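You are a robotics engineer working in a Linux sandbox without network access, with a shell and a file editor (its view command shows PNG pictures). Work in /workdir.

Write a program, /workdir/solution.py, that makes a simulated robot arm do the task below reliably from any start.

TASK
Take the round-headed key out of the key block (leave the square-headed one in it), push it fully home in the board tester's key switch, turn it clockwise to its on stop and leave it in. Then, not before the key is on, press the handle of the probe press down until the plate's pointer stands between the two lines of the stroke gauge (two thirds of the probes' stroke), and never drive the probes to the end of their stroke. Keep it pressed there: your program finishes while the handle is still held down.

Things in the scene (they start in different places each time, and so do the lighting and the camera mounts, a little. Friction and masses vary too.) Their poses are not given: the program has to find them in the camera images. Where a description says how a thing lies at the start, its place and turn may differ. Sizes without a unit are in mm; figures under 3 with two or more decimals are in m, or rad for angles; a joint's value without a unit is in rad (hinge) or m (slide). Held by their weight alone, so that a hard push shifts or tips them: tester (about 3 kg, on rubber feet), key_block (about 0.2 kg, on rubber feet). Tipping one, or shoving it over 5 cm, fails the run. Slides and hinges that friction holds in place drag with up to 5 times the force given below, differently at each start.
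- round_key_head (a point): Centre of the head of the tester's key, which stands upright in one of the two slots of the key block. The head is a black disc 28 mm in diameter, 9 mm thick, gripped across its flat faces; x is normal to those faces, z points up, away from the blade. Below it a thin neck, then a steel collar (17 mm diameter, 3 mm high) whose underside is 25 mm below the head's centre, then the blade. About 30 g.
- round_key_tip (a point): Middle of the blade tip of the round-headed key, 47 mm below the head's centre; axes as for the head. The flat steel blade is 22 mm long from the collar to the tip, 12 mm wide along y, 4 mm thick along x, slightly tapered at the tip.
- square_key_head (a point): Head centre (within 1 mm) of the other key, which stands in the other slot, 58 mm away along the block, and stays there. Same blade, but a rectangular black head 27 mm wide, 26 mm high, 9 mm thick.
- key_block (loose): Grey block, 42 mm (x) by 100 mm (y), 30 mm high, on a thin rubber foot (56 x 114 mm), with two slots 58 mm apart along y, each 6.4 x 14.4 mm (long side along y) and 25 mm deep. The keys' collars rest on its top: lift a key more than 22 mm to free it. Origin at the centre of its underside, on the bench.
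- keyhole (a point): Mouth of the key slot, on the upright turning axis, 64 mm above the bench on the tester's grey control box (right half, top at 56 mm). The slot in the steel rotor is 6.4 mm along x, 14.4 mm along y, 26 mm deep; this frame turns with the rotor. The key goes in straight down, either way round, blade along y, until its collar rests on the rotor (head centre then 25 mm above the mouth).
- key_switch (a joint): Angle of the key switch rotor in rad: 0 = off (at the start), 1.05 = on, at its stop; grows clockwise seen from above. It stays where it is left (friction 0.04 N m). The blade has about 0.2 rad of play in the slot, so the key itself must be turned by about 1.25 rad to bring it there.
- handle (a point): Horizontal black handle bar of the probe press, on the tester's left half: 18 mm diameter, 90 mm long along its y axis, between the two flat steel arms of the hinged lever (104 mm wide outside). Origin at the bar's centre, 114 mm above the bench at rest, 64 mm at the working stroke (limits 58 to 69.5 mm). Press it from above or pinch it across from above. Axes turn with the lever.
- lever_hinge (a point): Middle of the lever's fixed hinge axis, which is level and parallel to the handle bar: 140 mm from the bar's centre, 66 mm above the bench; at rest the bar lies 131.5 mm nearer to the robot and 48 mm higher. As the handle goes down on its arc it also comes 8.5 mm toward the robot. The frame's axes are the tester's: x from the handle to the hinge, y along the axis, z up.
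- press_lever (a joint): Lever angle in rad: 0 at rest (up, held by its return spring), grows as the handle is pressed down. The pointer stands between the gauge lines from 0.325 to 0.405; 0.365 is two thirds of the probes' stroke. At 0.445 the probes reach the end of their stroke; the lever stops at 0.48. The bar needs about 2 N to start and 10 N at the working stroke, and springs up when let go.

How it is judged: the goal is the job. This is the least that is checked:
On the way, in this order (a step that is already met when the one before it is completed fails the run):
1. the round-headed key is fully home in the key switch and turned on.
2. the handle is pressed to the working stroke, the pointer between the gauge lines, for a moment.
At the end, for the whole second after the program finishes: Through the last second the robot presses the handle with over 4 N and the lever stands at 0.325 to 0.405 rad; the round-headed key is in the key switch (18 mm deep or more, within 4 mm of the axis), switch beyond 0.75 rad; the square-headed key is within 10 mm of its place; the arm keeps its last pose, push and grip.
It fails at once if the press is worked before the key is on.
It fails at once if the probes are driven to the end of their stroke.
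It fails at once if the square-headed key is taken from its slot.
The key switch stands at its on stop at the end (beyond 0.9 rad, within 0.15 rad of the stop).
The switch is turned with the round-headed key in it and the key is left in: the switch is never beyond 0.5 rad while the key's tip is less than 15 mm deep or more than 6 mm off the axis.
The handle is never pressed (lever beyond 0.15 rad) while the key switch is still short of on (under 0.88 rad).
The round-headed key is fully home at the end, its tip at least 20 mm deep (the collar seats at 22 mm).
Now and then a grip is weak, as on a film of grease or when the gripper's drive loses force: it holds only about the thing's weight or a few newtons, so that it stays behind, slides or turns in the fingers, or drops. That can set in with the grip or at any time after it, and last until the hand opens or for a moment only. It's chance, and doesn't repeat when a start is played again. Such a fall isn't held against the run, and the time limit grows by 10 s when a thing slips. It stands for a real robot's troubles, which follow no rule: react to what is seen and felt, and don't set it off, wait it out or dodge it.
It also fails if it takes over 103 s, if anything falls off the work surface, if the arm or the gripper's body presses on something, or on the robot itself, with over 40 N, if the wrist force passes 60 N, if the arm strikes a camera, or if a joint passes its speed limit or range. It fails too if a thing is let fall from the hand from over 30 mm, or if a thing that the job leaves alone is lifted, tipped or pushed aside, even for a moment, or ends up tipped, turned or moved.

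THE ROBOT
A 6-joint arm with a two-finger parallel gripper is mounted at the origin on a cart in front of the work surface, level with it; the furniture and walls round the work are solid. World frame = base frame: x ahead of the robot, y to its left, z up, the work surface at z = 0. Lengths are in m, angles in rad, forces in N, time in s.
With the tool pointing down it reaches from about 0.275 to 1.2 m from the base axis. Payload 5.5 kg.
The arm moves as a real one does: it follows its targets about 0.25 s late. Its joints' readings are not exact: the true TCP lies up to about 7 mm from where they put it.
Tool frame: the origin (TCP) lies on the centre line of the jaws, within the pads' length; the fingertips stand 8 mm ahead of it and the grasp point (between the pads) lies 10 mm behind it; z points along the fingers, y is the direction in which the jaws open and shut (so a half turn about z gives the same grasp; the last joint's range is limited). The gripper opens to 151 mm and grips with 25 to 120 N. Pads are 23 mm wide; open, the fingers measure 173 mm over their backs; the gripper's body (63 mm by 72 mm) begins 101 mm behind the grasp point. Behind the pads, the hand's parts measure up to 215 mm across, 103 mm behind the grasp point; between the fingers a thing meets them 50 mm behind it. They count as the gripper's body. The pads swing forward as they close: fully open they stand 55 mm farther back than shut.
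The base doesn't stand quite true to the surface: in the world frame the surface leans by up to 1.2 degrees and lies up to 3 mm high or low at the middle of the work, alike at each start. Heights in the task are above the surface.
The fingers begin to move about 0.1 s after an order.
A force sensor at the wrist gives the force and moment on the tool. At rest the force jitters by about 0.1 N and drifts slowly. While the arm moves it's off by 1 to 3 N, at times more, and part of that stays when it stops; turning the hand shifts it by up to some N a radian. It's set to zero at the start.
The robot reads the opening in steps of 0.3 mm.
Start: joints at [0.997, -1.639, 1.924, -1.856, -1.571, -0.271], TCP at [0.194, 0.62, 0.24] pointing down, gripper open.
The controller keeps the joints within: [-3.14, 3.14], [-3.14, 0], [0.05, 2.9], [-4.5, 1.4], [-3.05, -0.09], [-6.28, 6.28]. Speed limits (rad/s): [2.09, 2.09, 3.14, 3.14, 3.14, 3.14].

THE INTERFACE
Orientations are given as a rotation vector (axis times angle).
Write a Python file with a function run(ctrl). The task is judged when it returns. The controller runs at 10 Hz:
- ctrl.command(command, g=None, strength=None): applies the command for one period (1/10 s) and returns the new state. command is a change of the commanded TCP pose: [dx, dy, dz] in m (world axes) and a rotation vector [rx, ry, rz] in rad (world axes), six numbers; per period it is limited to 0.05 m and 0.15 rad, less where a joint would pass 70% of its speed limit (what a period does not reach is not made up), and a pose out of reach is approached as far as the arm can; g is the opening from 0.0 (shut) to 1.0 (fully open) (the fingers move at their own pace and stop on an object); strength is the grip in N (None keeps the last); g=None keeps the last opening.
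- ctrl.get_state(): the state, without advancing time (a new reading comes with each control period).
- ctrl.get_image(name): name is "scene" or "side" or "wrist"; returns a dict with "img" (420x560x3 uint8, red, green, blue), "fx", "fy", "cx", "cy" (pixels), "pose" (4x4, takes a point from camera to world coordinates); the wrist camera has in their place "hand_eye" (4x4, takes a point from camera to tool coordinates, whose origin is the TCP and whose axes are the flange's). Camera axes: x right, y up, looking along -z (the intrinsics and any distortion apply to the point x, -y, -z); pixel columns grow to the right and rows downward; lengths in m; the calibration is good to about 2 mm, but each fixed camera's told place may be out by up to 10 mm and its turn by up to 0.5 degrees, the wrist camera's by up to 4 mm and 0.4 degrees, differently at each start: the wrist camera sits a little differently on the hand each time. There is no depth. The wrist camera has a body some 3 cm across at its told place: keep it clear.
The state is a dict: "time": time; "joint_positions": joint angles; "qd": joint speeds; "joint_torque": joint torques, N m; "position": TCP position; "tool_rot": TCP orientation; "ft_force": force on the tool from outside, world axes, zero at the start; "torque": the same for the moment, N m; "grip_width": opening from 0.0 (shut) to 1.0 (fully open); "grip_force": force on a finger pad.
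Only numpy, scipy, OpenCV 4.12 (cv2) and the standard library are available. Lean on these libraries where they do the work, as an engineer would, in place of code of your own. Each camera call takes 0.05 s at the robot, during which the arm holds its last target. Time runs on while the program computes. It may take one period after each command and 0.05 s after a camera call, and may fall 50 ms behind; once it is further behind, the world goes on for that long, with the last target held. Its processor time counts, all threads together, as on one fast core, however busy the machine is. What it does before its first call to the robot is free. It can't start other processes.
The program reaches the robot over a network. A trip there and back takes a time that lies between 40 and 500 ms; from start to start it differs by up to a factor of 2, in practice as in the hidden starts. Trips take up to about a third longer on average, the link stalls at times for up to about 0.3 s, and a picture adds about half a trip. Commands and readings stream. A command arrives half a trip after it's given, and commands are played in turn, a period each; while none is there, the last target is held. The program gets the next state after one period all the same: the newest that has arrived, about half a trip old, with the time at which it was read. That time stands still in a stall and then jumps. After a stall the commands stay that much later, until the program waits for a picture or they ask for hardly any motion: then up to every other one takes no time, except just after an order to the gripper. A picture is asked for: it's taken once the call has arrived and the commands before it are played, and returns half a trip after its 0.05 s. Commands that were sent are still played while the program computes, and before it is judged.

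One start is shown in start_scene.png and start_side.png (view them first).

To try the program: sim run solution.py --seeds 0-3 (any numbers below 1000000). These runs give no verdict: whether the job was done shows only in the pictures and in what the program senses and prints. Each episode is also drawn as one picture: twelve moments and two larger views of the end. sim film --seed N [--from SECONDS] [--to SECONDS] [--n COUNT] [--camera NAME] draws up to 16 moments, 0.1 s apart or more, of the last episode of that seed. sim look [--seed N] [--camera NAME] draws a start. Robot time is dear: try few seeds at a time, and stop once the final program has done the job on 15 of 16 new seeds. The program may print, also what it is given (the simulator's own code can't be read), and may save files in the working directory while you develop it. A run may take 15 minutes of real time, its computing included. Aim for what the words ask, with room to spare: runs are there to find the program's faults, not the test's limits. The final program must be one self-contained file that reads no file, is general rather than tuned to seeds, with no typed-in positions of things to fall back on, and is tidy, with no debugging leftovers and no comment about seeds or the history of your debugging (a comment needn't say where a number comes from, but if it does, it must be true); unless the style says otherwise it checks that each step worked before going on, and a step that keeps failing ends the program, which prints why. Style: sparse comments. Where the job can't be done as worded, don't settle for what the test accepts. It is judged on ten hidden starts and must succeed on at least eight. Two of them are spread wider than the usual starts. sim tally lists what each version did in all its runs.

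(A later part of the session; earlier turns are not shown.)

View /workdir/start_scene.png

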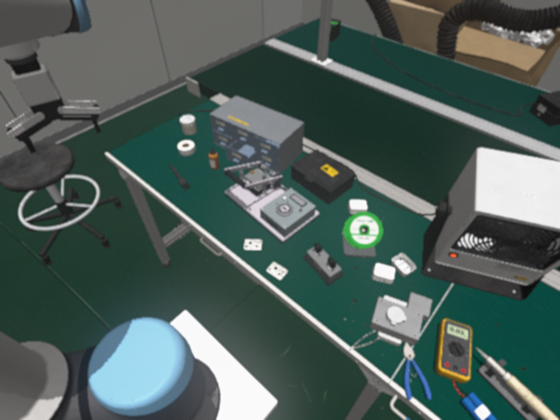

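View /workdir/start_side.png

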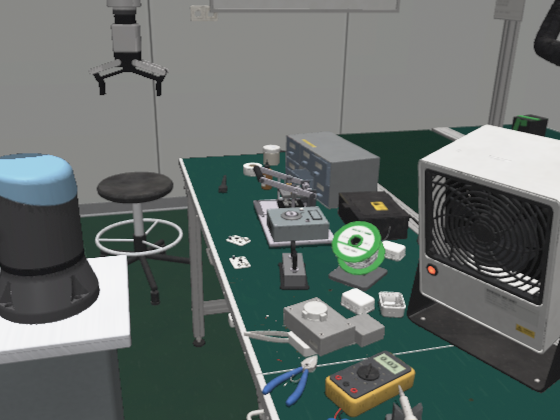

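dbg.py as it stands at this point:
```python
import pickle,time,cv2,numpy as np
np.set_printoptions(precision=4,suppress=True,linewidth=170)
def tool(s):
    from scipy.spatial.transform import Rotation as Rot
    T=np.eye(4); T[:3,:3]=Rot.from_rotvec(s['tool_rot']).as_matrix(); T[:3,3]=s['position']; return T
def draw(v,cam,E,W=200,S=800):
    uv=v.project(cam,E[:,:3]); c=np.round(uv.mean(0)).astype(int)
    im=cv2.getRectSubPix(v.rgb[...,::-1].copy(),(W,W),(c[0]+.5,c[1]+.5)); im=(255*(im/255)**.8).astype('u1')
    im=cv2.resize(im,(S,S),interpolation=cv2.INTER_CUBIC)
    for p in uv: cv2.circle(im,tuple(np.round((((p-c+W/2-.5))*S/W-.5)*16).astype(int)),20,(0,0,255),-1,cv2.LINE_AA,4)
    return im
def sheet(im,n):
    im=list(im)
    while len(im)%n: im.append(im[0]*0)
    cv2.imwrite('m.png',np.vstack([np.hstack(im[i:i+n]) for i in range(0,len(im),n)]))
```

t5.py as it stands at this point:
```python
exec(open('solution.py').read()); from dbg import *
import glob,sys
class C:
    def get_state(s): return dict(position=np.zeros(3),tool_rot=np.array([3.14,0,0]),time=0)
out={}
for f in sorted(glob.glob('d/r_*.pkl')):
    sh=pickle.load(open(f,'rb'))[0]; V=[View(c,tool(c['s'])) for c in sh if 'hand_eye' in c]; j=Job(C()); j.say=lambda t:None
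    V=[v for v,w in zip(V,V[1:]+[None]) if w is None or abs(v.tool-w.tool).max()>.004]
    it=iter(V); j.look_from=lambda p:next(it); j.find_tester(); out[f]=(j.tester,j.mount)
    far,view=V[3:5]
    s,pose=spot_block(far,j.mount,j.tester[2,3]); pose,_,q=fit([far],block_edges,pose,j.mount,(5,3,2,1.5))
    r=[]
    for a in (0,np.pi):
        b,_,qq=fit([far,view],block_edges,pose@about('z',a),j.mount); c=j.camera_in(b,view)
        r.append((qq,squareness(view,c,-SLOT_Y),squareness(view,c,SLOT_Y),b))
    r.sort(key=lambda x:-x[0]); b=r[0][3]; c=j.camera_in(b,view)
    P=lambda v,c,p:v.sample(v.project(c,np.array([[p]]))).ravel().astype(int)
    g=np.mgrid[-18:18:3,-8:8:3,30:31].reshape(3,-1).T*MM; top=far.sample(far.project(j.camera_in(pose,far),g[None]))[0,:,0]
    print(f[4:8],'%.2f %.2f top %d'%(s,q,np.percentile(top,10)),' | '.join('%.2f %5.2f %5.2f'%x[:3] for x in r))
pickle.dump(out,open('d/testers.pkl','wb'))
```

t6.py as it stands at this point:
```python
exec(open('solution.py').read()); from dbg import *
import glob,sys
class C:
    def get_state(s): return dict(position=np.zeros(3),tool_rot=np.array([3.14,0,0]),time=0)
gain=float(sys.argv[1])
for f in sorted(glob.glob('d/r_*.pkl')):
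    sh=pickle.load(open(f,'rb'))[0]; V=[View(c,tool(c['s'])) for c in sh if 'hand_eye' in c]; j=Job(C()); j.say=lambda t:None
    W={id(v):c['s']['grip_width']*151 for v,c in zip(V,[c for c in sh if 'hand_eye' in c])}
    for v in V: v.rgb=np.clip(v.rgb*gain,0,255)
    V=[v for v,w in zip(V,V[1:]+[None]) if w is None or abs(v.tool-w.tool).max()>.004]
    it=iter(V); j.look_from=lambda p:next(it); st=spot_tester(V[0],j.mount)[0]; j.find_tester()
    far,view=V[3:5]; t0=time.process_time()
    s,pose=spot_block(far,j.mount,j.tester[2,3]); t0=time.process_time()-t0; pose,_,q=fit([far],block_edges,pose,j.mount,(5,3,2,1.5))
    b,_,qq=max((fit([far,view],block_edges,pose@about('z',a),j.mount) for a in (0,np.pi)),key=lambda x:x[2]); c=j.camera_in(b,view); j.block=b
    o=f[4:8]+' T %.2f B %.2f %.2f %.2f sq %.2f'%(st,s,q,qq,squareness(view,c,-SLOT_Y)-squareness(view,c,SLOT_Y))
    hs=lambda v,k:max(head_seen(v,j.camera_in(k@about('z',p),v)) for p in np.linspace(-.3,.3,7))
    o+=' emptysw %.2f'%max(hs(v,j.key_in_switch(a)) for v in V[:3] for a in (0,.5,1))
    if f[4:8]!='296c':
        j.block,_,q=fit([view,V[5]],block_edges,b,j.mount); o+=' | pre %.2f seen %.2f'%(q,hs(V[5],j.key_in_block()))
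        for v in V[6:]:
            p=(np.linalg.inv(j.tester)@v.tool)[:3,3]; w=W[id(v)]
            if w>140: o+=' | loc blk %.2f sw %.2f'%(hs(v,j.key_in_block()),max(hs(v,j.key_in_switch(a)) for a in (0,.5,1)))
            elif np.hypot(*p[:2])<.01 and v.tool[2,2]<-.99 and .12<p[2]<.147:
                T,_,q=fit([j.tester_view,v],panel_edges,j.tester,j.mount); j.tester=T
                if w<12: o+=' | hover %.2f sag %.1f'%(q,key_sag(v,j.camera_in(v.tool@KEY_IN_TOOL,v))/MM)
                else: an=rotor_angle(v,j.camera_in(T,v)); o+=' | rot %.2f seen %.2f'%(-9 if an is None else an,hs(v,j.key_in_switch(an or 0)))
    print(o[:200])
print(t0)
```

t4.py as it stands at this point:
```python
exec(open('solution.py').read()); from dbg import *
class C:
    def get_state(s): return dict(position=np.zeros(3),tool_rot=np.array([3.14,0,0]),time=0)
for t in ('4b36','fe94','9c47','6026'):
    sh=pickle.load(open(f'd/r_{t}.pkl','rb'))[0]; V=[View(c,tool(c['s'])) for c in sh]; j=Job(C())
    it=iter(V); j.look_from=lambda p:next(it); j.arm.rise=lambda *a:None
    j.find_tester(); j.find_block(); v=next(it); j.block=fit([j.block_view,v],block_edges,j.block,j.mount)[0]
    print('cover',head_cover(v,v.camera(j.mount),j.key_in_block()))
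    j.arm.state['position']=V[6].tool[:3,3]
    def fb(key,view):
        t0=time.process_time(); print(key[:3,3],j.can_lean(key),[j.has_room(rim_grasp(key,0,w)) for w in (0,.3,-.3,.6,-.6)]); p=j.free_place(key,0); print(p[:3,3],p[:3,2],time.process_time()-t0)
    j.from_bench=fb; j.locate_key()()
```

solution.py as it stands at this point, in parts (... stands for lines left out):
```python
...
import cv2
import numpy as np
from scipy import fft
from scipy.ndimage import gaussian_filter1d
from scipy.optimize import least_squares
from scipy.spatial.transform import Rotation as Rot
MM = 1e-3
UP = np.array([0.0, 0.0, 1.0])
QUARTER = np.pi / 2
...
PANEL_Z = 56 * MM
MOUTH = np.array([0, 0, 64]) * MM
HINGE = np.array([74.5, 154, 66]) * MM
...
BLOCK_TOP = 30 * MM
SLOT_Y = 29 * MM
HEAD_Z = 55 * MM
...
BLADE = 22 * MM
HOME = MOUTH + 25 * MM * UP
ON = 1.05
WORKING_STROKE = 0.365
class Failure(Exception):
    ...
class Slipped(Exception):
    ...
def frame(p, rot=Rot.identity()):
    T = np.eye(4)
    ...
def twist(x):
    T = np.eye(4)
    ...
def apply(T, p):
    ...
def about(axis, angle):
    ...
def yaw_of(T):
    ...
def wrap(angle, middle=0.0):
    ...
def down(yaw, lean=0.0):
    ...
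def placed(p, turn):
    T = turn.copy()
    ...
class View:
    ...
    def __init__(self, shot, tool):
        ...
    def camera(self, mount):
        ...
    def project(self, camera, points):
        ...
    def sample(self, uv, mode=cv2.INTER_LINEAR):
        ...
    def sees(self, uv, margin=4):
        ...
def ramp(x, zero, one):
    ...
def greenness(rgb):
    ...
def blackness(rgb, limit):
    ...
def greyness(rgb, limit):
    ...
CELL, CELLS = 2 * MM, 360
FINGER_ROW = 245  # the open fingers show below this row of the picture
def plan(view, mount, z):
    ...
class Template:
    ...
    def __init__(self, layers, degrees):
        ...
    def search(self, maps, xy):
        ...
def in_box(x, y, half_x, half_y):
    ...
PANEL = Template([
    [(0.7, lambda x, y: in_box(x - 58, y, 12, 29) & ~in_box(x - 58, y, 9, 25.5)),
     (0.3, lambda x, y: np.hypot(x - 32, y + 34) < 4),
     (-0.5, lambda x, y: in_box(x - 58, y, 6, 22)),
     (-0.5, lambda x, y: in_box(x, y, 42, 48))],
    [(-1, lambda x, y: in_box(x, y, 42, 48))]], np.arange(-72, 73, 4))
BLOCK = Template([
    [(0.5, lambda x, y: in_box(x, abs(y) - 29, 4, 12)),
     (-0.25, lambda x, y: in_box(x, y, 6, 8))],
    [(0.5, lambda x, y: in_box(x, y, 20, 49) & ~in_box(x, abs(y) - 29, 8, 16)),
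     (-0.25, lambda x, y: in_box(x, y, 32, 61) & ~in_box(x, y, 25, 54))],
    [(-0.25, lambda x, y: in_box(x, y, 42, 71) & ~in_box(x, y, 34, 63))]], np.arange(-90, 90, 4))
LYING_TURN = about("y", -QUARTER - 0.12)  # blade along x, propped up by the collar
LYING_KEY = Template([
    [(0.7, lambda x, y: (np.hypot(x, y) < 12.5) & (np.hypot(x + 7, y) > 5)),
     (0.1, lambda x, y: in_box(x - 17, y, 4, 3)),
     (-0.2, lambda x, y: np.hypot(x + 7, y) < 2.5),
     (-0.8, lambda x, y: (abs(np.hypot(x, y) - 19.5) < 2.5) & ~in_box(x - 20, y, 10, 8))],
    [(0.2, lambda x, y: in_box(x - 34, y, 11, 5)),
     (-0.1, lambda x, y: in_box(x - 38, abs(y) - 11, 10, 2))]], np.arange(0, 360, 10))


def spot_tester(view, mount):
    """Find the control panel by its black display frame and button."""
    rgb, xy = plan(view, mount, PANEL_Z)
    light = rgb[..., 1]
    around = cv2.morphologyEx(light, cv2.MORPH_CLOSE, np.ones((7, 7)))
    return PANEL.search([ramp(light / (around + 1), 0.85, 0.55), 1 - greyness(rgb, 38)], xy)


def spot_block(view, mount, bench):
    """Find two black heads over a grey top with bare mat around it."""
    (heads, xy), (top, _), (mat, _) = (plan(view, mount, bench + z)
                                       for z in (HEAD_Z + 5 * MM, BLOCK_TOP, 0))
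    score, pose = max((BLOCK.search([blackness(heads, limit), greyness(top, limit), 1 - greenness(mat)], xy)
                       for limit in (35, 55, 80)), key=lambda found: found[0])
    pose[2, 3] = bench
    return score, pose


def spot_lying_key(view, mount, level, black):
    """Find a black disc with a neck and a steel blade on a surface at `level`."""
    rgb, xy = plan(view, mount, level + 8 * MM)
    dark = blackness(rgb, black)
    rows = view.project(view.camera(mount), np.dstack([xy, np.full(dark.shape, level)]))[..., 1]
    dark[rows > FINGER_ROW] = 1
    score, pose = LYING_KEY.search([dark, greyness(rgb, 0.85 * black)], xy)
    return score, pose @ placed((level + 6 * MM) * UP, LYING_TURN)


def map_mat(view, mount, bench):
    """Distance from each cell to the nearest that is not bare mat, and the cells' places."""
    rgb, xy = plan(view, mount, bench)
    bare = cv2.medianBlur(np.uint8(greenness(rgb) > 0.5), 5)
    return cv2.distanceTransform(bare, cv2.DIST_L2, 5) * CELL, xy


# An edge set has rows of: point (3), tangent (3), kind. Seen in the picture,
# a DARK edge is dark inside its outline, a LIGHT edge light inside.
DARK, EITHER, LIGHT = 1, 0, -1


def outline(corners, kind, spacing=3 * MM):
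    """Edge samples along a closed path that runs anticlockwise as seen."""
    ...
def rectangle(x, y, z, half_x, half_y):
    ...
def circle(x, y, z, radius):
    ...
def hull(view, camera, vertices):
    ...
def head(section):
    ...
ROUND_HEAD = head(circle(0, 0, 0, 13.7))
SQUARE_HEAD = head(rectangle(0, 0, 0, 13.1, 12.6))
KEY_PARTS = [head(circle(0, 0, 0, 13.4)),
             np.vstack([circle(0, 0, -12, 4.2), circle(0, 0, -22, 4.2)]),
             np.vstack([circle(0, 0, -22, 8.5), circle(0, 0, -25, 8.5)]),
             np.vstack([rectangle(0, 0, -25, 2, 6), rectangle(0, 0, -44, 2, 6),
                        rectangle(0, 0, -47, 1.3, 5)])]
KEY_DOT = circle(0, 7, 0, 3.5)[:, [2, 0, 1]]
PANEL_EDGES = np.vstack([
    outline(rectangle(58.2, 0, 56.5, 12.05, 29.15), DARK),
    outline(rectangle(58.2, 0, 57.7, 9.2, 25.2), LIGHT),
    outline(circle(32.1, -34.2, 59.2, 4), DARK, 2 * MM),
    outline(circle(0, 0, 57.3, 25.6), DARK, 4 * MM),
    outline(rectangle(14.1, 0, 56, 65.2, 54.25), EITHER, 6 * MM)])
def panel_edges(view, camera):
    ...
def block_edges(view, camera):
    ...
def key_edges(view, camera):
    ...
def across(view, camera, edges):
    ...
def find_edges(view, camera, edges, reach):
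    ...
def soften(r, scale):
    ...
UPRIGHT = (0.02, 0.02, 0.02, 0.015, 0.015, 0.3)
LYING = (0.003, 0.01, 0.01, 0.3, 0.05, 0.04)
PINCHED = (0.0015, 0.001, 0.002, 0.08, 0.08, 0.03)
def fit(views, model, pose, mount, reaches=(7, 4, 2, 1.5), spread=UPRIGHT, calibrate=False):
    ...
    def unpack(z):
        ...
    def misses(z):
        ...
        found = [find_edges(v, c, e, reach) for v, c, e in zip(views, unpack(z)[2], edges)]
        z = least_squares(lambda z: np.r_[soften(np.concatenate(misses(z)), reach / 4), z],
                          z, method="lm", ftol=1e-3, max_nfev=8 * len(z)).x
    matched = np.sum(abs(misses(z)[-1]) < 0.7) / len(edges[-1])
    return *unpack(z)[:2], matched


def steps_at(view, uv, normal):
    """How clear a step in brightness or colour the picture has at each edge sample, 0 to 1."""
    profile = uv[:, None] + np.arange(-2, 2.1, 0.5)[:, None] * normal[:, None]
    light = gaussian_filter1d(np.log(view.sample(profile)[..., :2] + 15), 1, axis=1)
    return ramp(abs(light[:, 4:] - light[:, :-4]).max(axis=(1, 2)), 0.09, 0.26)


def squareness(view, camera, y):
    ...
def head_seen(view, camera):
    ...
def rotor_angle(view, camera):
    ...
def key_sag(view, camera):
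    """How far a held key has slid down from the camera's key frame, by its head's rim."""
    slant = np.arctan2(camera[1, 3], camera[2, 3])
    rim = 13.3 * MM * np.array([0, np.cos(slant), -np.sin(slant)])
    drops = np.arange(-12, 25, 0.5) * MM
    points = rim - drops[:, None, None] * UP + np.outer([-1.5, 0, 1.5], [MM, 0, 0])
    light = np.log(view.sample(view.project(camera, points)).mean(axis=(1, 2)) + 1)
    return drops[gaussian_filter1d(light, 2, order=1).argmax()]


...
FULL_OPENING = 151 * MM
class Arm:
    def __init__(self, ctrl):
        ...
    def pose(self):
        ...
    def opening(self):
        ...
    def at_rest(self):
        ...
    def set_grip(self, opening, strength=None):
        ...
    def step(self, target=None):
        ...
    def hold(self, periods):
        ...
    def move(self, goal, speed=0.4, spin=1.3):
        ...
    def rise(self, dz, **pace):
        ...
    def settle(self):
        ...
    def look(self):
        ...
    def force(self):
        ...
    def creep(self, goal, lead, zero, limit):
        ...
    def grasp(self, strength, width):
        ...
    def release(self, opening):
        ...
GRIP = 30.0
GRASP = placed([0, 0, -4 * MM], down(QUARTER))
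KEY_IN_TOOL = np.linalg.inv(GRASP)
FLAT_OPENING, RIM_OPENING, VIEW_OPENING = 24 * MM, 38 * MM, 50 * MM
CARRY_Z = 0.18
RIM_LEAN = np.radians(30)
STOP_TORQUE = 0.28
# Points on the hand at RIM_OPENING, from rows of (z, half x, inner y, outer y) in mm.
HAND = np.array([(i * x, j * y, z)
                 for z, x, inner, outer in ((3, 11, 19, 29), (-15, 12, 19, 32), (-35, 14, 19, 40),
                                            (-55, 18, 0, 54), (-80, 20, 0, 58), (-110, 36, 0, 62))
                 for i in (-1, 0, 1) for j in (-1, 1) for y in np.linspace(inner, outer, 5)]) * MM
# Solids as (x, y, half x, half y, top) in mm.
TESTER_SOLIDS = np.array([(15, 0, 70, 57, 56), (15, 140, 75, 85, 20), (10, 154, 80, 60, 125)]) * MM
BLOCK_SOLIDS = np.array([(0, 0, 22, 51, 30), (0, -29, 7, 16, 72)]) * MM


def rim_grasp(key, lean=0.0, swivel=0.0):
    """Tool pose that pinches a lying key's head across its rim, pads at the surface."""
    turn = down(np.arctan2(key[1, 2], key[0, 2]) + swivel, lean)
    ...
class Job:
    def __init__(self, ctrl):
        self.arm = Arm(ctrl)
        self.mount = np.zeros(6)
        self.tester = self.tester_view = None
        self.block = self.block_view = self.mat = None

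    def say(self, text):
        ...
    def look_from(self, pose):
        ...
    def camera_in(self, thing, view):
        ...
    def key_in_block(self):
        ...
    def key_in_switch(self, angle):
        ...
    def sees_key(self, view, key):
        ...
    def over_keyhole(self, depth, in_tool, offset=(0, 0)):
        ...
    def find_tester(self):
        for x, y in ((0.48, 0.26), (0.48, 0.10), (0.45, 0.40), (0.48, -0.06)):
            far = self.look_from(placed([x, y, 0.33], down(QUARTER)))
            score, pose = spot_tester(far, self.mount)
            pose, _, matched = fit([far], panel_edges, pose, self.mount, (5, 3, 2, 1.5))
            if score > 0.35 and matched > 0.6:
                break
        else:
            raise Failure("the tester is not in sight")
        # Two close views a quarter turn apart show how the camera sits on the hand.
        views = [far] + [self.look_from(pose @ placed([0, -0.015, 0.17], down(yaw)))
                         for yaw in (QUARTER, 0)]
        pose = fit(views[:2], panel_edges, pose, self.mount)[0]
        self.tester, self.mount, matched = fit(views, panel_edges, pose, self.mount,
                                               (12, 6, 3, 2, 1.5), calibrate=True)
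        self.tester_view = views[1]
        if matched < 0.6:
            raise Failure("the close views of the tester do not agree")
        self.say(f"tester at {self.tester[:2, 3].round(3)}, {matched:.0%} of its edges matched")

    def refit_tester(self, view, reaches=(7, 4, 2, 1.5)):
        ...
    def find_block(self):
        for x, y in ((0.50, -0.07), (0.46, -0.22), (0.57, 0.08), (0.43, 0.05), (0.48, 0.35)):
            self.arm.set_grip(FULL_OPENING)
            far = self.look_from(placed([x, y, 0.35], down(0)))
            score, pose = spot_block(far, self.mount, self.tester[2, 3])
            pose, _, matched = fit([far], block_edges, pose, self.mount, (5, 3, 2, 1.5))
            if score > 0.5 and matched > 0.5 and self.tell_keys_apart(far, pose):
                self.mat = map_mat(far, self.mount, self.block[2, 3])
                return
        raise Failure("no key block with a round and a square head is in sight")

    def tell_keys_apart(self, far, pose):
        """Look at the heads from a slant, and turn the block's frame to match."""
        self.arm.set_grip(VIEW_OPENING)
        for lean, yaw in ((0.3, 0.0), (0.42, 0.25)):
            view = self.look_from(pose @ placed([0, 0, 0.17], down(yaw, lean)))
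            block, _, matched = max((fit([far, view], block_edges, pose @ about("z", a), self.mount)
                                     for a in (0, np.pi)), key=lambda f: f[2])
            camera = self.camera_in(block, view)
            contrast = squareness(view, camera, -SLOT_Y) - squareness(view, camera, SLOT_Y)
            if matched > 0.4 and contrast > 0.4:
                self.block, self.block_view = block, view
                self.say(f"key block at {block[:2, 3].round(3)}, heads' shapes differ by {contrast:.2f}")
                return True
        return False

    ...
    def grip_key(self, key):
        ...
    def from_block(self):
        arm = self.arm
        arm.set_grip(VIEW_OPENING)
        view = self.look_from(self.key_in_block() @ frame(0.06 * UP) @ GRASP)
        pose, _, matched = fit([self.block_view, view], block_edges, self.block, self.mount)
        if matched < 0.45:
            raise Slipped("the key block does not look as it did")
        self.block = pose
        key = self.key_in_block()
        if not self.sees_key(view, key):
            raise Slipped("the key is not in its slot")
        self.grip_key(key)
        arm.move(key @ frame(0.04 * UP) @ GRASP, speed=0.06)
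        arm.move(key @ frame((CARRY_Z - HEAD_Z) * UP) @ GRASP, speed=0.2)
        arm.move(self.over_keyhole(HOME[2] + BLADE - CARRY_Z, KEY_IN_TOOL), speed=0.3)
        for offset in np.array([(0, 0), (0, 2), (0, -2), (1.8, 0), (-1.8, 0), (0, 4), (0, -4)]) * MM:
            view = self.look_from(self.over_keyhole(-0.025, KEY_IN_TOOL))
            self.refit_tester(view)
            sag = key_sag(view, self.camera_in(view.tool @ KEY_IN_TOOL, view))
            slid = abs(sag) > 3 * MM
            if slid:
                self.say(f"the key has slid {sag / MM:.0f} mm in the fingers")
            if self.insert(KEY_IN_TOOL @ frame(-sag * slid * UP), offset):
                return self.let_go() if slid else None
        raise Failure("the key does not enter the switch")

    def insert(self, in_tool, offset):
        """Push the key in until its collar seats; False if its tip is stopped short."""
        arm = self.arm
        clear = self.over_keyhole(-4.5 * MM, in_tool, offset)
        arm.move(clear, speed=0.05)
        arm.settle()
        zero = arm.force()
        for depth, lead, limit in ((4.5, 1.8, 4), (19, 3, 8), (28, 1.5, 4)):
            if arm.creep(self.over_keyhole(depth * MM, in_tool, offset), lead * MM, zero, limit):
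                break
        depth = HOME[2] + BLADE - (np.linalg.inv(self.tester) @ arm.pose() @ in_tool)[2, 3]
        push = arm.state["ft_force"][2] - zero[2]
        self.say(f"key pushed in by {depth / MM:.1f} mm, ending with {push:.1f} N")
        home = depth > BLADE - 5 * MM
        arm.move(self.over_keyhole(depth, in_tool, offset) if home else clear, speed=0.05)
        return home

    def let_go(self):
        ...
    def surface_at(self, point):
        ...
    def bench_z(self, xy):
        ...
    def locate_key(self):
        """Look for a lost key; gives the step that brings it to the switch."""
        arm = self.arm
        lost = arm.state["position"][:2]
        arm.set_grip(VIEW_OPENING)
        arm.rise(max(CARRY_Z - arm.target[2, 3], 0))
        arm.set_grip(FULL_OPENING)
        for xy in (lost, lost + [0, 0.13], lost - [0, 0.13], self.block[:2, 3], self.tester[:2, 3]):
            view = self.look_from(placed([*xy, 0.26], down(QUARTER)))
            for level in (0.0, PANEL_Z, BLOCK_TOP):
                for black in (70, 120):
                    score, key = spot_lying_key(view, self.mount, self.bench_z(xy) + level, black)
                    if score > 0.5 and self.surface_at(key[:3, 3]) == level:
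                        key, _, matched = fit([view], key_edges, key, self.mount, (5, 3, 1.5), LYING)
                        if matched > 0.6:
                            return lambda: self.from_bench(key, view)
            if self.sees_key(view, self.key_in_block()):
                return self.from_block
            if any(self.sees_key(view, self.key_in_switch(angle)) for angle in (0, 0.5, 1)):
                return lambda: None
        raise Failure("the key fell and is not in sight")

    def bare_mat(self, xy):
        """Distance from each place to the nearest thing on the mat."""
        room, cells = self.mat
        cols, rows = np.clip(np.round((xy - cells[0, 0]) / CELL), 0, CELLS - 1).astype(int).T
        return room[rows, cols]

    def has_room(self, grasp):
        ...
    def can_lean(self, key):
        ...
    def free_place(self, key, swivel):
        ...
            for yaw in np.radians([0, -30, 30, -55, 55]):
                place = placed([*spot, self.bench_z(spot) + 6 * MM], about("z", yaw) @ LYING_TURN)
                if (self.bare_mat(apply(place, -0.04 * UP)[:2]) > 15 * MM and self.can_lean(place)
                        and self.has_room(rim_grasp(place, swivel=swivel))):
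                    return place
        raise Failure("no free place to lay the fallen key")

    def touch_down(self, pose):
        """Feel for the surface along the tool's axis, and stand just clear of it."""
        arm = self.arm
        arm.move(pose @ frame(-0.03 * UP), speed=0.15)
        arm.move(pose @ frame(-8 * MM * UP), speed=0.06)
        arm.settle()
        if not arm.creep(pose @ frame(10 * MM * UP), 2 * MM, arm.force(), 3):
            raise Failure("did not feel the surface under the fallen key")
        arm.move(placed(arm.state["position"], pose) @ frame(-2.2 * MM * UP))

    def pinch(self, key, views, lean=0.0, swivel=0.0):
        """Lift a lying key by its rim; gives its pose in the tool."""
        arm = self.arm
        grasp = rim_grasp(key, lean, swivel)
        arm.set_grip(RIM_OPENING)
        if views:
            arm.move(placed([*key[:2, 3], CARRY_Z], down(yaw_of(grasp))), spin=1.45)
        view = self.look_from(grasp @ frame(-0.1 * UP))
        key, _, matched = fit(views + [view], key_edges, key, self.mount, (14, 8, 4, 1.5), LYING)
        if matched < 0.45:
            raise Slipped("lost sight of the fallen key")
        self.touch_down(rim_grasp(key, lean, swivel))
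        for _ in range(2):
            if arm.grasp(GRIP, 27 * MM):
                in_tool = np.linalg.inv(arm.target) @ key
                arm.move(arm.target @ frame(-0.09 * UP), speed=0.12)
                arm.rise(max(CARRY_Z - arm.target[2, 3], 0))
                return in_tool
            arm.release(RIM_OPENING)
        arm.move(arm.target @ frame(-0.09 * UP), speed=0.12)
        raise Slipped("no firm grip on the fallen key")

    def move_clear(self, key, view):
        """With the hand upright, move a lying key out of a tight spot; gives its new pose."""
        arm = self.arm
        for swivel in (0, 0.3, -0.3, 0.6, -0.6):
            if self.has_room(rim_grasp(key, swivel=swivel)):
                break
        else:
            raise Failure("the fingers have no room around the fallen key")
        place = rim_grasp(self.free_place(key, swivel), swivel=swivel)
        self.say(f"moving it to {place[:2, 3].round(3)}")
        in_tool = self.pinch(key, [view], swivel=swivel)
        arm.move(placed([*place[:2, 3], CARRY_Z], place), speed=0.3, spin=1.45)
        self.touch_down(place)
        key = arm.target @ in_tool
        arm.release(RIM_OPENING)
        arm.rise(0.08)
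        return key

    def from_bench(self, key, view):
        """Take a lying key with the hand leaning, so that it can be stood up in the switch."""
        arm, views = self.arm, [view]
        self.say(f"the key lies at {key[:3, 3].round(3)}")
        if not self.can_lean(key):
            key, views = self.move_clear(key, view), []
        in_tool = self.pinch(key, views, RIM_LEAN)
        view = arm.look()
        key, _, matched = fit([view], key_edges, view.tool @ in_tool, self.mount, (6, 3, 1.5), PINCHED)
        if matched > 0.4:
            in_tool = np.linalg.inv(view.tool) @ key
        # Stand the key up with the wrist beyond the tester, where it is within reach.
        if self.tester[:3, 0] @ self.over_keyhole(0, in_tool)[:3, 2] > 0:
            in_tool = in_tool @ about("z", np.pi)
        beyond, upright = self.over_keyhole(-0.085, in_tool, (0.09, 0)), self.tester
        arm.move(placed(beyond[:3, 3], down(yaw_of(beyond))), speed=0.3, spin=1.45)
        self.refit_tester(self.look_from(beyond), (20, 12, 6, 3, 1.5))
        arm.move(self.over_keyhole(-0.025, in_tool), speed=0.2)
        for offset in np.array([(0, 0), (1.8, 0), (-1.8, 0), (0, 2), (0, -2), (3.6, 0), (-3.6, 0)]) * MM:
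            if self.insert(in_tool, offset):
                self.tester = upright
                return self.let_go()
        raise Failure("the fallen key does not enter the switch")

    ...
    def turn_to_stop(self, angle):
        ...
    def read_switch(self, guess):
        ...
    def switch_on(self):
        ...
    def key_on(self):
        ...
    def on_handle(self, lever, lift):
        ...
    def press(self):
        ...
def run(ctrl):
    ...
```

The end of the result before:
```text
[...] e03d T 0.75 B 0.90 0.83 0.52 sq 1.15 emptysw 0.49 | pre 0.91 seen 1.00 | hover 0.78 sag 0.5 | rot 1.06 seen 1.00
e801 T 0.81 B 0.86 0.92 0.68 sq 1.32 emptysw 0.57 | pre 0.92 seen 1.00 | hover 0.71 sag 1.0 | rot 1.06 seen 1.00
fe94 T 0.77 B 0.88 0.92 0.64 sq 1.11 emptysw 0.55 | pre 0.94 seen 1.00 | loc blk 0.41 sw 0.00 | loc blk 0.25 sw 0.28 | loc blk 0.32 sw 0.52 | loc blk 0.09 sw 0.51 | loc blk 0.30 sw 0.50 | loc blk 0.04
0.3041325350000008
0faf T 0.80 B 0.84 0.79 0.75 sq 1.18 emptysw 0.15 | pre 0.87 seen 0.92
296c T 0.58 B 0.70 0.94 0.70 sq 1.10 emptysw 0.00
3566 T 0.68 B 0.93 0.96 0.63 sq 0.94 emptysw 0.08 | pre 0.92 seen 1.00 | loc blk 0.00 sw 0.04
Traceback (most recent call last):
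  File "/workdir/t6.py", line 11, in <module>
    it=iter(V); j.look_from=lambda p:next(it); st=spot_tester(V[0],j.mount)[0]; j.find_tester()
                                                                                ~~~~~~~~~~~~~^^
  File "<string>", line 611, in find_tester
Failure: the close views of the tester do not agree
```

```bash
cd /workdir; cat > t7.py <<'E'
exec(open('solution.py').read()); from dbg import *
ims=[]; m=np.zeros(6)
sh=pickle.load(open('d/r_3a7b.pkl','rb'))[0]; V=[View(c,tool(c['s'])) for c in sh[:3]]
for v in V: v.rgb=np.clip(v.rgb*1.3,0,255)
p=fit(V[:1],panel_edges,spot_tester(V[0],m)[1],m,(5,3,2,1.5))[0]; p=fit(V[:2],panel_edges,p,m)[0]
ims.append(draw(V[2],np.linalg.inv(p)@V[2].camera(m),PANEL_EDGES,220,550))
T,mm,q=fit(V,panel_edges,p,m,(12,6,3,2,1.5),calibrate=True); print(mm,q)
ims.append(draw(V[2],np.linalg.inv(T)@V[2].camera(mm),PANEL_EDGES,220,550))
ims.append(draw(V[1],np.linalg.inv(T)@V[1].camera(mm),PANEL_EDGES,220,550))
T,m=pickle.load(open('d/testers.pkl','rb'))['d/r_8530.pkl']; sh=pickle.load(open('d/r_8530.pkl','rb'))[0]; v=View(sh[3],tool(sh[3]['s']))
s,b=spot_block(v,m,T[2,3])
for r in (None,(5,3,2,1.5),(3,2,1.5)):
    bb,q=(b,0) if r is None else fit([v],block_edges,b,m,r)[::2]; print(q,bb[:3,3],yaw_of(bb)); c=np.linalg.inv(bb)@v.camera(m); ims.append(draw(v,c,block_edges(v,c),120,550))
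sheet(ims,3)
E
python3 t7.py
```

View /workdir/m.png

```text
[ 0.     -0.0001 -0.0001  0.0001 -0.0004 -0.0003] 0.0
0 [ 0.452  -0.1258  0.007 ] -0.3141592653589793
0.4029126213592233 [ 0.4505 -0.1257  0.0075] -0.32071714638134247
0.4029126213592233 [ 0.4501 -0.1256  0.0063] -0.3237097471399374
```

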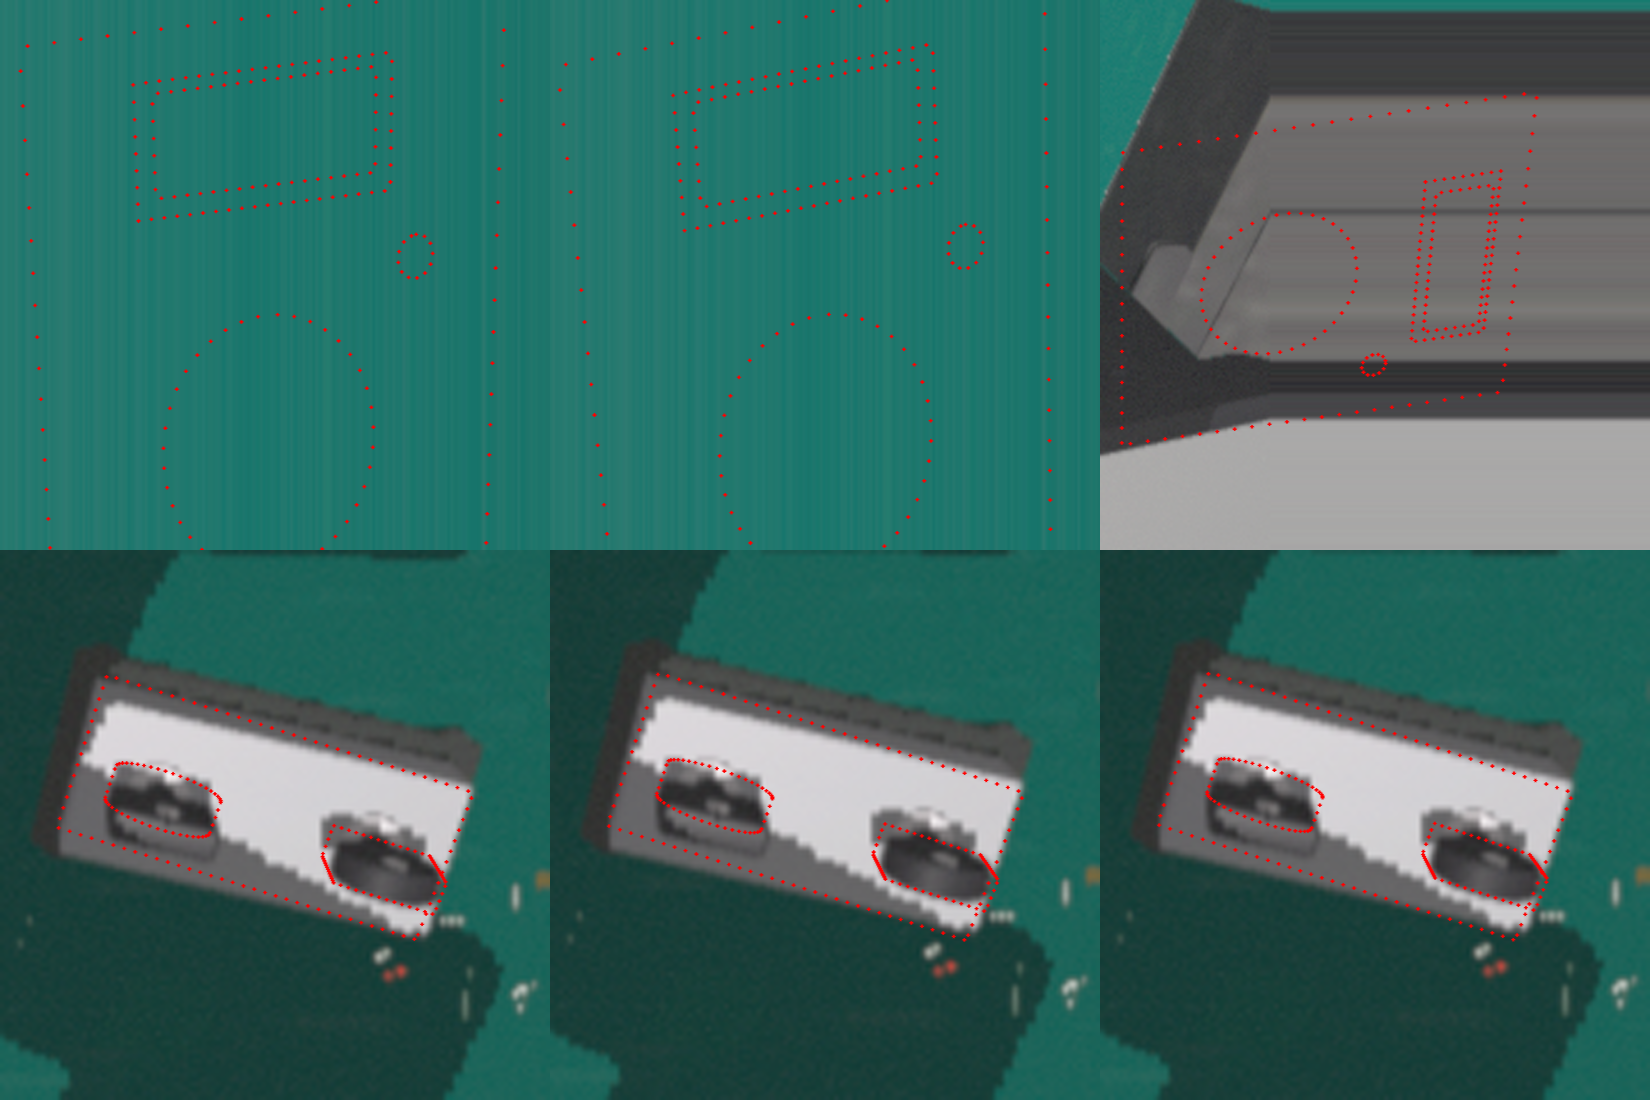

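```bash
cd /workdir; python3 - <<'E'
s=open('vis.py').read()
a=s.index('def spot_tester'); b=s.index('def spot_lying_key')
s=s[:a]+'''def spot_tester(view, mount):
    """Guesses (score, pose) at the control panel, from its black display frame and button."""
    rgb, xy = plan(view, mount, PANEL_Z)
    light = rgb[..., 1]
    around = cv2.morphologyEx(light, cv2.MORPH_CLOSE, np.ones((7, 7)))
    marks = ramp(light / (around + 1), 0.85, 0.55)
    return [PANEL.search([marks, 1 - greyness(rgb, limit)], xy) for limit in (40, 70, 110)]


def spot_block(view, mount, bench):
    """Guesses at the block: two black heads over a grey top, with bare mat around it."""
    (heads, xy), (top, _), (mat, _) = (plan(view, mount, bench + z)
                                       for z in (HEAD_Z + 5 * MM, BLOCK_TOP, 0))
    found = [BLOCK.search([blackness(heads, limit), greyness(top, limit), 1 - greenness(mat)], xy)
             for limit in (35, 55, 80)]
    return [(score, pose @ placed(bench * UP, about("z", a))) for score, pose in found for a in (0, np.pi)]


'''+s[b:]
a=s.index('def map_mat'); b=s.index('# An edge set')
s=s[:a]+'''def seen_empty(views, mount, points):
    """Which points some picture looks through, onto the bare blue-green mat."""
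    empty = np.zeros(len(points), bool)
    for view in views:
        uv = view.project(view.camera(mount), points)
        rgb = view.sample(uv[None])[0]
        mat = (greenness(rgb) > 0.2) & (rgb[:, 2] > 0.6 * rgb[:, 1])
        empty |= mat & view.sees(uv) & (uv[:, 1] < FINGER_ROW)
    return empty


'''+s[b:]
s=s.replace('''def steps_at''','''def best_fit(view, model, guesses, mount):
    """The guess that fits best, as (score, pose, share of edges matched)."""
    fits = [(score, *fit([view], model, pose, mount, (5, 3, 2, 1.5))[::2]) for score, pose in guesses]
    return max(fits, key=lambda f: f[0] + f[2])


def steps_at''',1).replace("rim = 13.3 * MM","rim = 13.6 * MM")
open('vis.py','w').write(s)

s=open('job.py').read()
s=s.replace('''            score, pose = spot_tester(far, self.mount)
            pose, _, matched = fit([far], panel_edges, pose, self.mount, (5, 3, 2, 1.5))
            if score > 0.35 and matched > 0.6:''','''            self.overviews.append(far)
            score, pose, matched = best_fit(far, panel_edges, spot_tester(far, self.mount), self.mount)
            if score > 0.3 and matched > 0.55:''')
s=s.replace('''            score, pose = spot_block(far, self.mount, self.tester[2, 3])
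            pose, _, matched = fit([far], block_edges, pose, self.mount, (5, 3, 2, 1.5))
            if score > 0.5 and matched > 0.5 and self.tell_keys_apart(far, pose):
                self.mat = map_mat(far, self.mount, self.block[2, 3])
''','''            self.overviews.append(far)
            guesses = spot_block(far, self.mount, self.tester[2, 3])
            score, pose, matched = best_fit(far, block_edges, guesses, self.mount)
            if score > 0.55 and matched > 0.35 and self.tell_keys_apart(far, pose):
''')
s=s.replace("self.block_view = self.mat = None\n","self.block_view = None\n        self.overviews = []\n")
s=s.replace("if matched < 0.6:\n            raise Failure(\"the close","if matched < 0.5:\n            raise Failure(\"the close").replace("matched > 0.4 and contrast","matched > 0.3 and contrast")
s=s.replace("> 0.62","> 0.8").replace("abs(sag) > 3 * MM","abs(sag) > 2.5 * MM").replace("depth > BLADE - 5 * MM","depth > BLADE - 6.5 * MM")
s=s.replace("(15, 140, 75, 85, 20), (10, 154, 80, 60, 125)]) * MM","(0, 0, 16, 16, 70),\n                          (15, 140, 75, 85, 20), (10, 154, 80, 60, 125)]) * MM")
s=s.replace('''down(QUARTER)))
            for level in''','''down(QUARTER)))
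            self.overviews.append(view)
            for level in''')
a=s.index('    def bare_mat'); b=s.index('    def touch_down')
s=s[:a]+'''    def has_room(self, key, lean=0.0, swivel=0.0):
        """Whether the hand can come in along its axis to pinch a lying key."""
        grasp, floor = rim_grasp(key, lean, swivel), self.surface_at(key[:3, 3])
        points = np.vstack([apply(grasp, HAND - back * UP) for back in np.arange(0, 0.1, 0.01)])
        height = points[:, 2] - self.bench_z(key[:2, 3])
        unknown = (height > floor + 20 * MM) & (height < 0.13)
        for thing, solids in ((self.tester, TESTER_SOLIDS), (self.block, BLOCK_SOLIDS)):
            x, y, z = apply(np.linalg.inv(thing), points).T
            for cx, cy, half_x, half_y, top in solids:
                if top > floor and np.any(in_box(x - cx, y - cy, half_x, half_y) & (z < top)):
                    return False
                unknown &= ~in_box(x - cx, y - cy, half_x + 25 * MM, half_y + 25 * MM)
        unknown &= ~seen_empty(self.overviews, self.mount, points)
        wrist = apply(grasp, -0.36 * UP)
        return unknown.mean() < 0.02 and np.hypot(*wrist[:2]) > 0.275

    def free_place(self, key, swivel):
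        """Where to lay the key on bare mat, its head to the robot, with room for a leaning hand."""
        shifts = np.mgrid[-0.2:0.2:0.015, -0.2:0.2:0.015].reshape(2, -1).T
        patch = np.vstack([circle(0, 0, 0, radius) for radius in (12, 27, 45)])
        for xy in key[:2, 3] + shifts[np.argsort(np.hypot(*shifts.T))]:
            spot = np.r_[xy, self.bench_z(xy)]
            if seen_empty(self.overviews, self.mount, spot + patch).mean() > 0.97:
                for yaw in np.radians([0, -30, 30, -55, 55]):
                    place = placed(spot + 6 * MM * UP, about("z", yaw) @ LYING_TURN)
                    if self.has_room(place, RIM_LEAN) and self.has_room(place, swivel=swivel):
                        return place
        raise Failure("no free place to lay the fallen key")

'''+s[b:]
s=s.replace("self.has_room(rim_grasp(key, swivel=swivel))","self.has_room(key, swivel=swivel)").replace("not self.can_lean(key)","not self.has_room(key, RIM_LEAN)")
s=s.replace('''                return in_tool
            arm.release(RIM_OPENING)
''','''                return in_tool
            missed = arm.opening() < 22 * MM
            arm.release(RIM_OPENING)
            if missed:
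                break
''')
open('job.py','w').write(s)
E
cat vis.py arm.py job.py > solution.py
python3 - <<'E'
s=open('/workdir/t6.py').read()
s=s.replace("st=spot_tester(V[0],j.mount)[0];","st=np.array(best_fit(V[0],panel_edges,spot_tester(V[0],j.mount),j.mount)[::2]).round(2);").replace("' T %.2f","' T %s")
s=s.replace("s,pose=spot_block(far,j.mount,j.tester[2,3]); t0=time.process_time()-t0; pose,_,q=fit([far],block_edges,pose,j.mount,(5,3,2,1.5))","s,pose,q=best_fit(far,block_edges,spot_block(far,j.mount,j.tester[2,3]),j.mount); t0=time.process_time()-t0")
open('/workdir/t6.py','w').write(s)
E
cat > t4.py <<'E'
exec(open('solution.py').read()); from dbg import *
class C:
    def get_state(s): return dict(position=np.zeros(3),tool_rot=np.array([3.14,0,0]),time=0)
for t in ('4b36','fe94','9c47','6026','da5a','3566'):
    sh=pickle.load(open(f'd/r_{t}.pkl','rb'))[0]; V=[View(c,tool(c['s'])) for c in sh]; j=Job(C()); j.say=lambda t:0
    it=iter(V); j.look_from=lambda p:next(it); j.arm.rise=lambda *a:None
    j.find_tester(); j.find_block(); v=next(it); j.block=fit([j.block_view,v],block_edges,j.block,j.mount)[0]
    j.arm.state['position']=V[6].tool[:3,3]
    def fb(key,view):
        t0=time.process_time(); print(t,key[:3,3],j.has_room(key,RIM_LEAN),[int(j.has_room(key,0,w)) for w in (0,.3,-.3,.6,-.6)],end=' '); p=j.free_place(key,0); print(p[:3,3],p[:3,2],time.process_time()-t0)
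    j.from_bench=fb; j.locate_key()()
E
python3 t4.py & for g in 1 0.7 1.3; do OMP_NUM_THREADS=1 python3 t6.py $g > o$g.txt 2>&1 & done; wait; cut -c1-150 o1.txt o1.3.txt; cut -c1-50 o0.7.txt
```

```text
4b36 [0.5205 0.0728 0.0113] False [0, 0, 0, 0, 0] [0.5755 0.0678 0.0133] [-0.8598 -0.4964 -0.1197] 0.035515548999999424
fe94 [0.4838 0.1022 0.0072] True [1, 1, 0, 0, 1] [0.5238 0.0972 0.009 ] [-0.8598 -0.4964 -0.1197] 0.029972629000000417
9c47 [ 0.4251 -0.0824  0.0059] False [0, 0, 0, 1, 0] [0.5251 0.0476 0.0113] [-0.9928  0.     -0.1197] 1.2609983939999996
6026 [0.5013 0.0613 0.0145] True [1, 1, 1, 1, 1] [0.4963 0.0563 0.0152] [-0.9928  0.     -0.1197] 0.01728713800000037
da5a [ 0.5596 -0.0187  0.0106] False [0, 0, 0, 1, 0] [0.5546 0.0063 0.0149] [-0.9928  0.     -0.1197] 0.03589670600000083
3566 [0.4418 0.2947 0.0739] False [0, 0, 0, 0, 0] [0.4968 0.1547 0.0144] [-0.5695  0.8133 -0.1197] 0.2512722390000022
0faf T [0.8 1. ] B 0.91 0.92 0.72 sq 1.21 emptysw 0.51 | pre 0.86 seen 0.94
296c T [0.58 0.91] B 0.82 0.94 0.67 sq 1.10 emptysw 0.18
3566 T [0.68 0.91] B 0.93 0.91 0.61 sq 0.97 emptysw 0.44 | pre 0.90 seen 1.00 | loc blk 0.00 sw 0.22
3a7b T [0.67 0.96] B 0.94 0.95 0.65 sq 1.07 emptysw 0.10 | pre 0.90 seen 0.99 | hover 0.77 sag 0.0
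4b36 T [0.8 1. ] B 0.91 0.92 0.75 sq 1.22 emptysw 0.50 | pre 0.85 seen 0.95 | loc blk 0.28 sw 0.18
59a9 T [0.74 1.  ] B 0.82 0.90 0.67 sq 1.19 emptysw 0.41 | pre 0.92 seen 1.00 | loc blk 1.00 sw 0.00 | hover 0.81 sag -2.0 | rot 1.04 seen 1.00
6026 T [0.76 0.98] B 0.94 0.87 0.72 sq 1.23 emptysw 0.45 | pre 0.90 seen 0.97 | loc blk 0.23 sw 0.26 | rot -0.02 seen 0.99 | rot 1.06 seen 0.97
62ed T [0.74 1.  ] B 0.88 0.92 0.60 sq 1.06 emptysw 0.28 | pre 0.88 seen 0.99 | hover 0.79 sag -0.5 | rot 1.06 seen 1.00
70cc T [0.77 0.98] B 0.89 0.92 0.65 sq 1.08 emptysw 0.42 | pre 0.93 seen 1.00 | hover 0.72 sag 0.0 | rot 1.06 seen 1.00
768f T [0.76 0.98] B 0.91 0.88 0.74 sq 1.23 emptysw 0.58 | pre 0.88 seen 1.00 | hover 0.79 sag 0.5
78ea T [0.82 1.  ] B 0.89 0.90 0.67 sq 1.29 emptysw 0.57 | pre 0.87 seen 0.99 | hover 0.75 sag 0.5 | rot 1.06 seen 0.99
7eaf T [0.71 0.87] B 0.96 0.86 0.72 sq 1.17 emptysw 0.41 | pre 0.92 seen 1.00 | hover 0.79 sag 0.5
8530 T [0.81 0.88] B 0.83 0.80 0.60 sq 1.02 emptysw 0.19 | pre 0.86 seen 0.99 | hover 0.72 sag 1.0 | rot 1.06 seen 1.00
9c47 T [0.82 1.  ] B 0.89 0.90 0.63 sq 1.33 emptysw 0.59 | pre 0.89 seen 0.99 | loc blk 0.41 sw 0.00 | rot -0.02 seen 0.93 | rot 1.08 seen 0.97
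9de6 T [0.74 0.99] B 0.86 0.90 0.57 sq 1.06 emptysw 0.30 | pre 0.92 seen 1.00 | loc blk 1.00 sw 0.00 | hover 0.79 sag -2.5 | rot 1.02 seen 1.00
aa02 T [0.68 0.99] B 0.90 0.85 0.69 sq 1.22 emptysw 0.13 | pre 0.91 seen 0.96 | hover 0.77 sag 0.5
ab38 T [0.76 0.98] B 0.94 0.86 0.72 sq 1.29 emptysw 0.46 | pre 0.93 seen 0.97 | hover 0.79 sag 0.5
c71b T [0.75 0.95] B 0.93 0.90 0.68 sq 1.05 emptysw 0.64 | pre 0.88 seen 0.99 | hover 0.80 sag 13.0 | rot 0.00 seen 0.98 | rot 1.04 seen 1.00
d1c5 T [0.72 0.97] B 0.91 0.93 0.72 sq 0.83 emptysw 0.27 | pre 0.89 seen 0.91 | hover 0.79 sag 1.5
da39 T [0.68 0.92] B 0.86 0.94 0.66 sq 1.34 emptysw 0.26 | pre 0.85 seen 0.99 | hover 0.78 sag 1.0 | loc blk 0.00 sw 0.97 | rot 0.00 seen 0.99 | rot 1
da5a T [0.58 0.97] B 0.90 0.90 0.73 sq 1.02 emptysw 0.54 | pre 0.92 seen 0.97 | loc blk 0.19 sw 0.00
db79 T [0.68 0.98] B 0.84 0.78 0.50 sq 0.95 emptysw 0.30 | pre 0.85 seen 1.00 | loc blk 0.00 sw 0.03 | loc blk 0.00 sw 0.00 | loc blk 0.00 sw 0.00 | l
e03d T [0.75 0.98] B 0.90 0.83 0.53 sq 1.14 emptysw 0.32 | pre 0.91 seen 1.00 | hover 0.79 sag 0.0 | rot 1.06 seen 1.00
e801 T [0.81 0.91] B 0.86 0.92 0.72 sq 1.30 emptysw 0.36 | pre 0.93 seen 1.00 | hover 0.72 sag 0.0 | rot 1.06 seen 0.98
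fe94 T [0.77 0.98] B 0.89 0.92 0.67 sq 1.17 emptysw 0.44 | pre 0.94 seen 1.00 | loc blk 0.37 sw 0.00 | loc blk 0.24 sw 0.17 | loc blk 0.29 sw 0.42 | l
0.6731775079999949
0faf T [0.8  0.99] B 0.84 0.91 0.75 sq 1.18 emptysw 0.15 | pre 0.87 seen 0.92
296c T [0.58 0.91] B 0.70 0.94 0.70 sq 1.10 emptysw 0.00
3566 T [0.68 0.94] B 0.93 0.96 0.63 sq 0.94 emptysw 0.08 | pre 0.92 seen 1.00 | loc blk 0.00 sw 0.04
3a7b T [0.54 0.95] B 0.95 0.95 0.65 sq 1.09 emptysw 0.02 | pre 0.89 seen 0.89 | hover 0.78 sag 0.0
4b36 T [0.8  0.99] B 0.84 0.91 0.75 sq 1.20 emptysw 0.16 | pre 0.85 seen 0.92 | loc blk 0.24 sw 0.05
59a9 T [0.73 0.95] B 0.85 0.91 0.67 sq 1.19 emptysw 0.11 | pre 0.92 seen 0.83 | loc blk 1.00 sw 0.00 | hover 0.81 sag -2.0 | rot 1.04 seen 1.00
6026 T [0.77 0.96] B 0.92 0.88 0.72 sq 1.20 emptysw 0.19 | pre 0.89 seen 0.95 | loc blk 0.16 sw 0.06 | rot -0.02 seen 0.99 | rot 1.06 seen 0.97
62ed T [0.68 0.94] B 0.86 0.92 0.67 sq 1.04 emptysw 0.03 | pre 0.88 seen 0.88 | hover 0.74 sag -1.0 | rot 1.06 seen 1.00
70cc T [0.77 0.98] B 0.89 0.92 0.68 sq 1.09 emptysw 0.10 | pre 0.93 seen 1.00 | hover 0.69 sag 0.0 | rot 1.06 seen 1.00
768f T [0.77 0.96] B 0.90 0.88 0.76 sq 1.19 emptysw 0.36 | pre 0.87 seen 0.99 | hover 0.73 sag 0.5
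78ea T [0.81 0.94] B 0.79 0.90 0.69 sq 1.27 emptysw 0.47 | pre 0.86 seen 0.94 | hover 0.69 sag 0.0 | rot 1.06 seen 0.99
7eaf T [0.61 0.81] B 0.90 0.87 0.76 sq 1.15 emptysw 0.27 | pre 0.92 seen 1.00 | hover 0.73 sag 0.0
8530 T [0.81 0.87] B 0.81 0.80 0.60 sq 1.01 emptysw 0.04 | pre 0.89 seen 0.99 | hover 0.72 sag 1.0 | rot 1.06 seen 1.00
9c47 T [0.81 0.94] B 0.79 0.90 0.65 sq 1.32 emptysw 0.48 | pre 0.90 seen 0.93 | loc blk 0.36 sw 0.00 | rot -0.02 seen 0.79 | rot 1.08 seen 0.97
9de6 T [0.71 0.93] B 0.88 0.90 0.67 sq 0.95 emptysw 0.07 | pre 0.93 seen 1.00 | loc blk 1.00 sw 0.00 | hover 0.72 sag -3.0 | rot 1.02 seen 0.98
aa02 T [0.66 0.97] B 0.94 0.87 0.71 sq 1.22 emptysw 0.00 | pre 0.91 seen 0.28 | hover 0.74 sag 0.0
ab38 T [0.77 0.96] B 0.92 0.88 0.73 sq 1.24 emptysw 0.19 | pre 0.91 seen 0.96 | hover 0.74 sag 0.5
c71b T [0.73 0.88] B 0.88 0.90 0.71 sq 1.02 emptysw 0.37 | pre 0.88 seen 0.98 | hover 0.71 sag 13.0 | rot 0.02 seen 0.94 | rot 1.04 seen 0.98
d1c5 T [0.69 0.91] B 0.69 0.95 0.73 sq 0.84 emptysw 0.02 | pre 0.89 seen 0.62 | hover 0.74 sag 1.5
da39 T [0.68 0.89] B 0.88 0.95 0.66 sq 1.34 emptysw 0.00 | pre 0.87 seen 0.99 | hover 0.78 sag 1.0 | loc blk 0.00 sw 0.82 | rot -0.02 seen 0.86 | rot 
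Traceback (most recent call last):
  File "/workdir/t6.py", line 11, in <module>
    it=iter(V); j.look_from=lambda p:next(it); st=np.array(best_fit(V[0],panel_edges,spot_tester(V[0],j.mount),j.mount)[::2]).round(2); j.find_tester(
                                                                                                                                        ~~~~~~~~~~~~~^
  File "<string>", line 623, in find_tester
Failure: the close views of the tester do not agree
0faf T [0.8 1. ] B 0.91 0.92 0.68 sq 1.28 emptysw 
296c T [0.59 0.84] B 0.82 0.93 0.64 sq 1.09 emptys
3566 T [0.68 0.91] B 0.92 0.83 0.58 sq 1.02 emptys
3a7b T [0.67 0.94] B 0.91 0.95 0.65 sq 1.01 emptys
4b36 T [0.8 1. ] B 0.91 0.92 0.69 sq 1.28 emptysw 
59a9 T [0.74 1.  ] B 0.77 0.88 0.65 sq 1.16 emptys
6026 T [0.76 0.98] B 0.94 0.85 0.71 sq 1.27 emptys
62ed T [0.74 0.97] B 0.88 0.91 0.58 sq 1.10 emptys
70cc T [0.77 0.98] B 0.87 0.92 0.62 sq 1.04 emptys
768f T [0.76 0.98] B 0.91 0.88 0.66 sq 1.28 emptys
78ea T [0.82 1.  ] B 0.90 0.90 0.65 sq 1.30 emptys
7eaf T [0.71 0.87] B 0.96 0.85 0.66 sq 1.20 emptys
8530 T [0.81 0.88] B 0.83 0.80 0.60 sq 1.06 emptys
9c47 T [0.82 1.  ] B 0.89 0.90 0.62 sq 1.34 emptys
9de6 T [0.74 0.99] B 0.88 0.90 0.55 sq 1.09 emptys
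aa02 T [0.68 0.99] B 0.90 0.82 0.62 sq 1.21 emptys
ab38 T [0.76 0.98] B 0.94 0.84 0.72 sq 1.30 emptys
c71b T [0.75 0.94] B 0.93 0.90 0.66 sq 1.08 emptys
d1c5 T [0.72 0.97] B 0.92 0.91 0.70 sq 0.80 emptys
da39 T [0.69 0.92] B 0.87 0.91 0.60 sq 1.36 emptys
da5a T [0.58 0.97] B 0.90 0.90 0.67 sq 1.04 emptys
db79 T [0.69 0.98] B 0.84 0.77 0.46 sq 0.97 emptys
e03d T [0.75 0.98] B 0.90 0.83 0.52 sq 1.15 emptys
e801 T [0.81 0.92] B 0.86 0.92 0.68 sq 1.32 emptys
fe94 T [0.77 0.98] B 0.88 0.92 0.64 sq 1.11 emptys
0.9566117130000009
```

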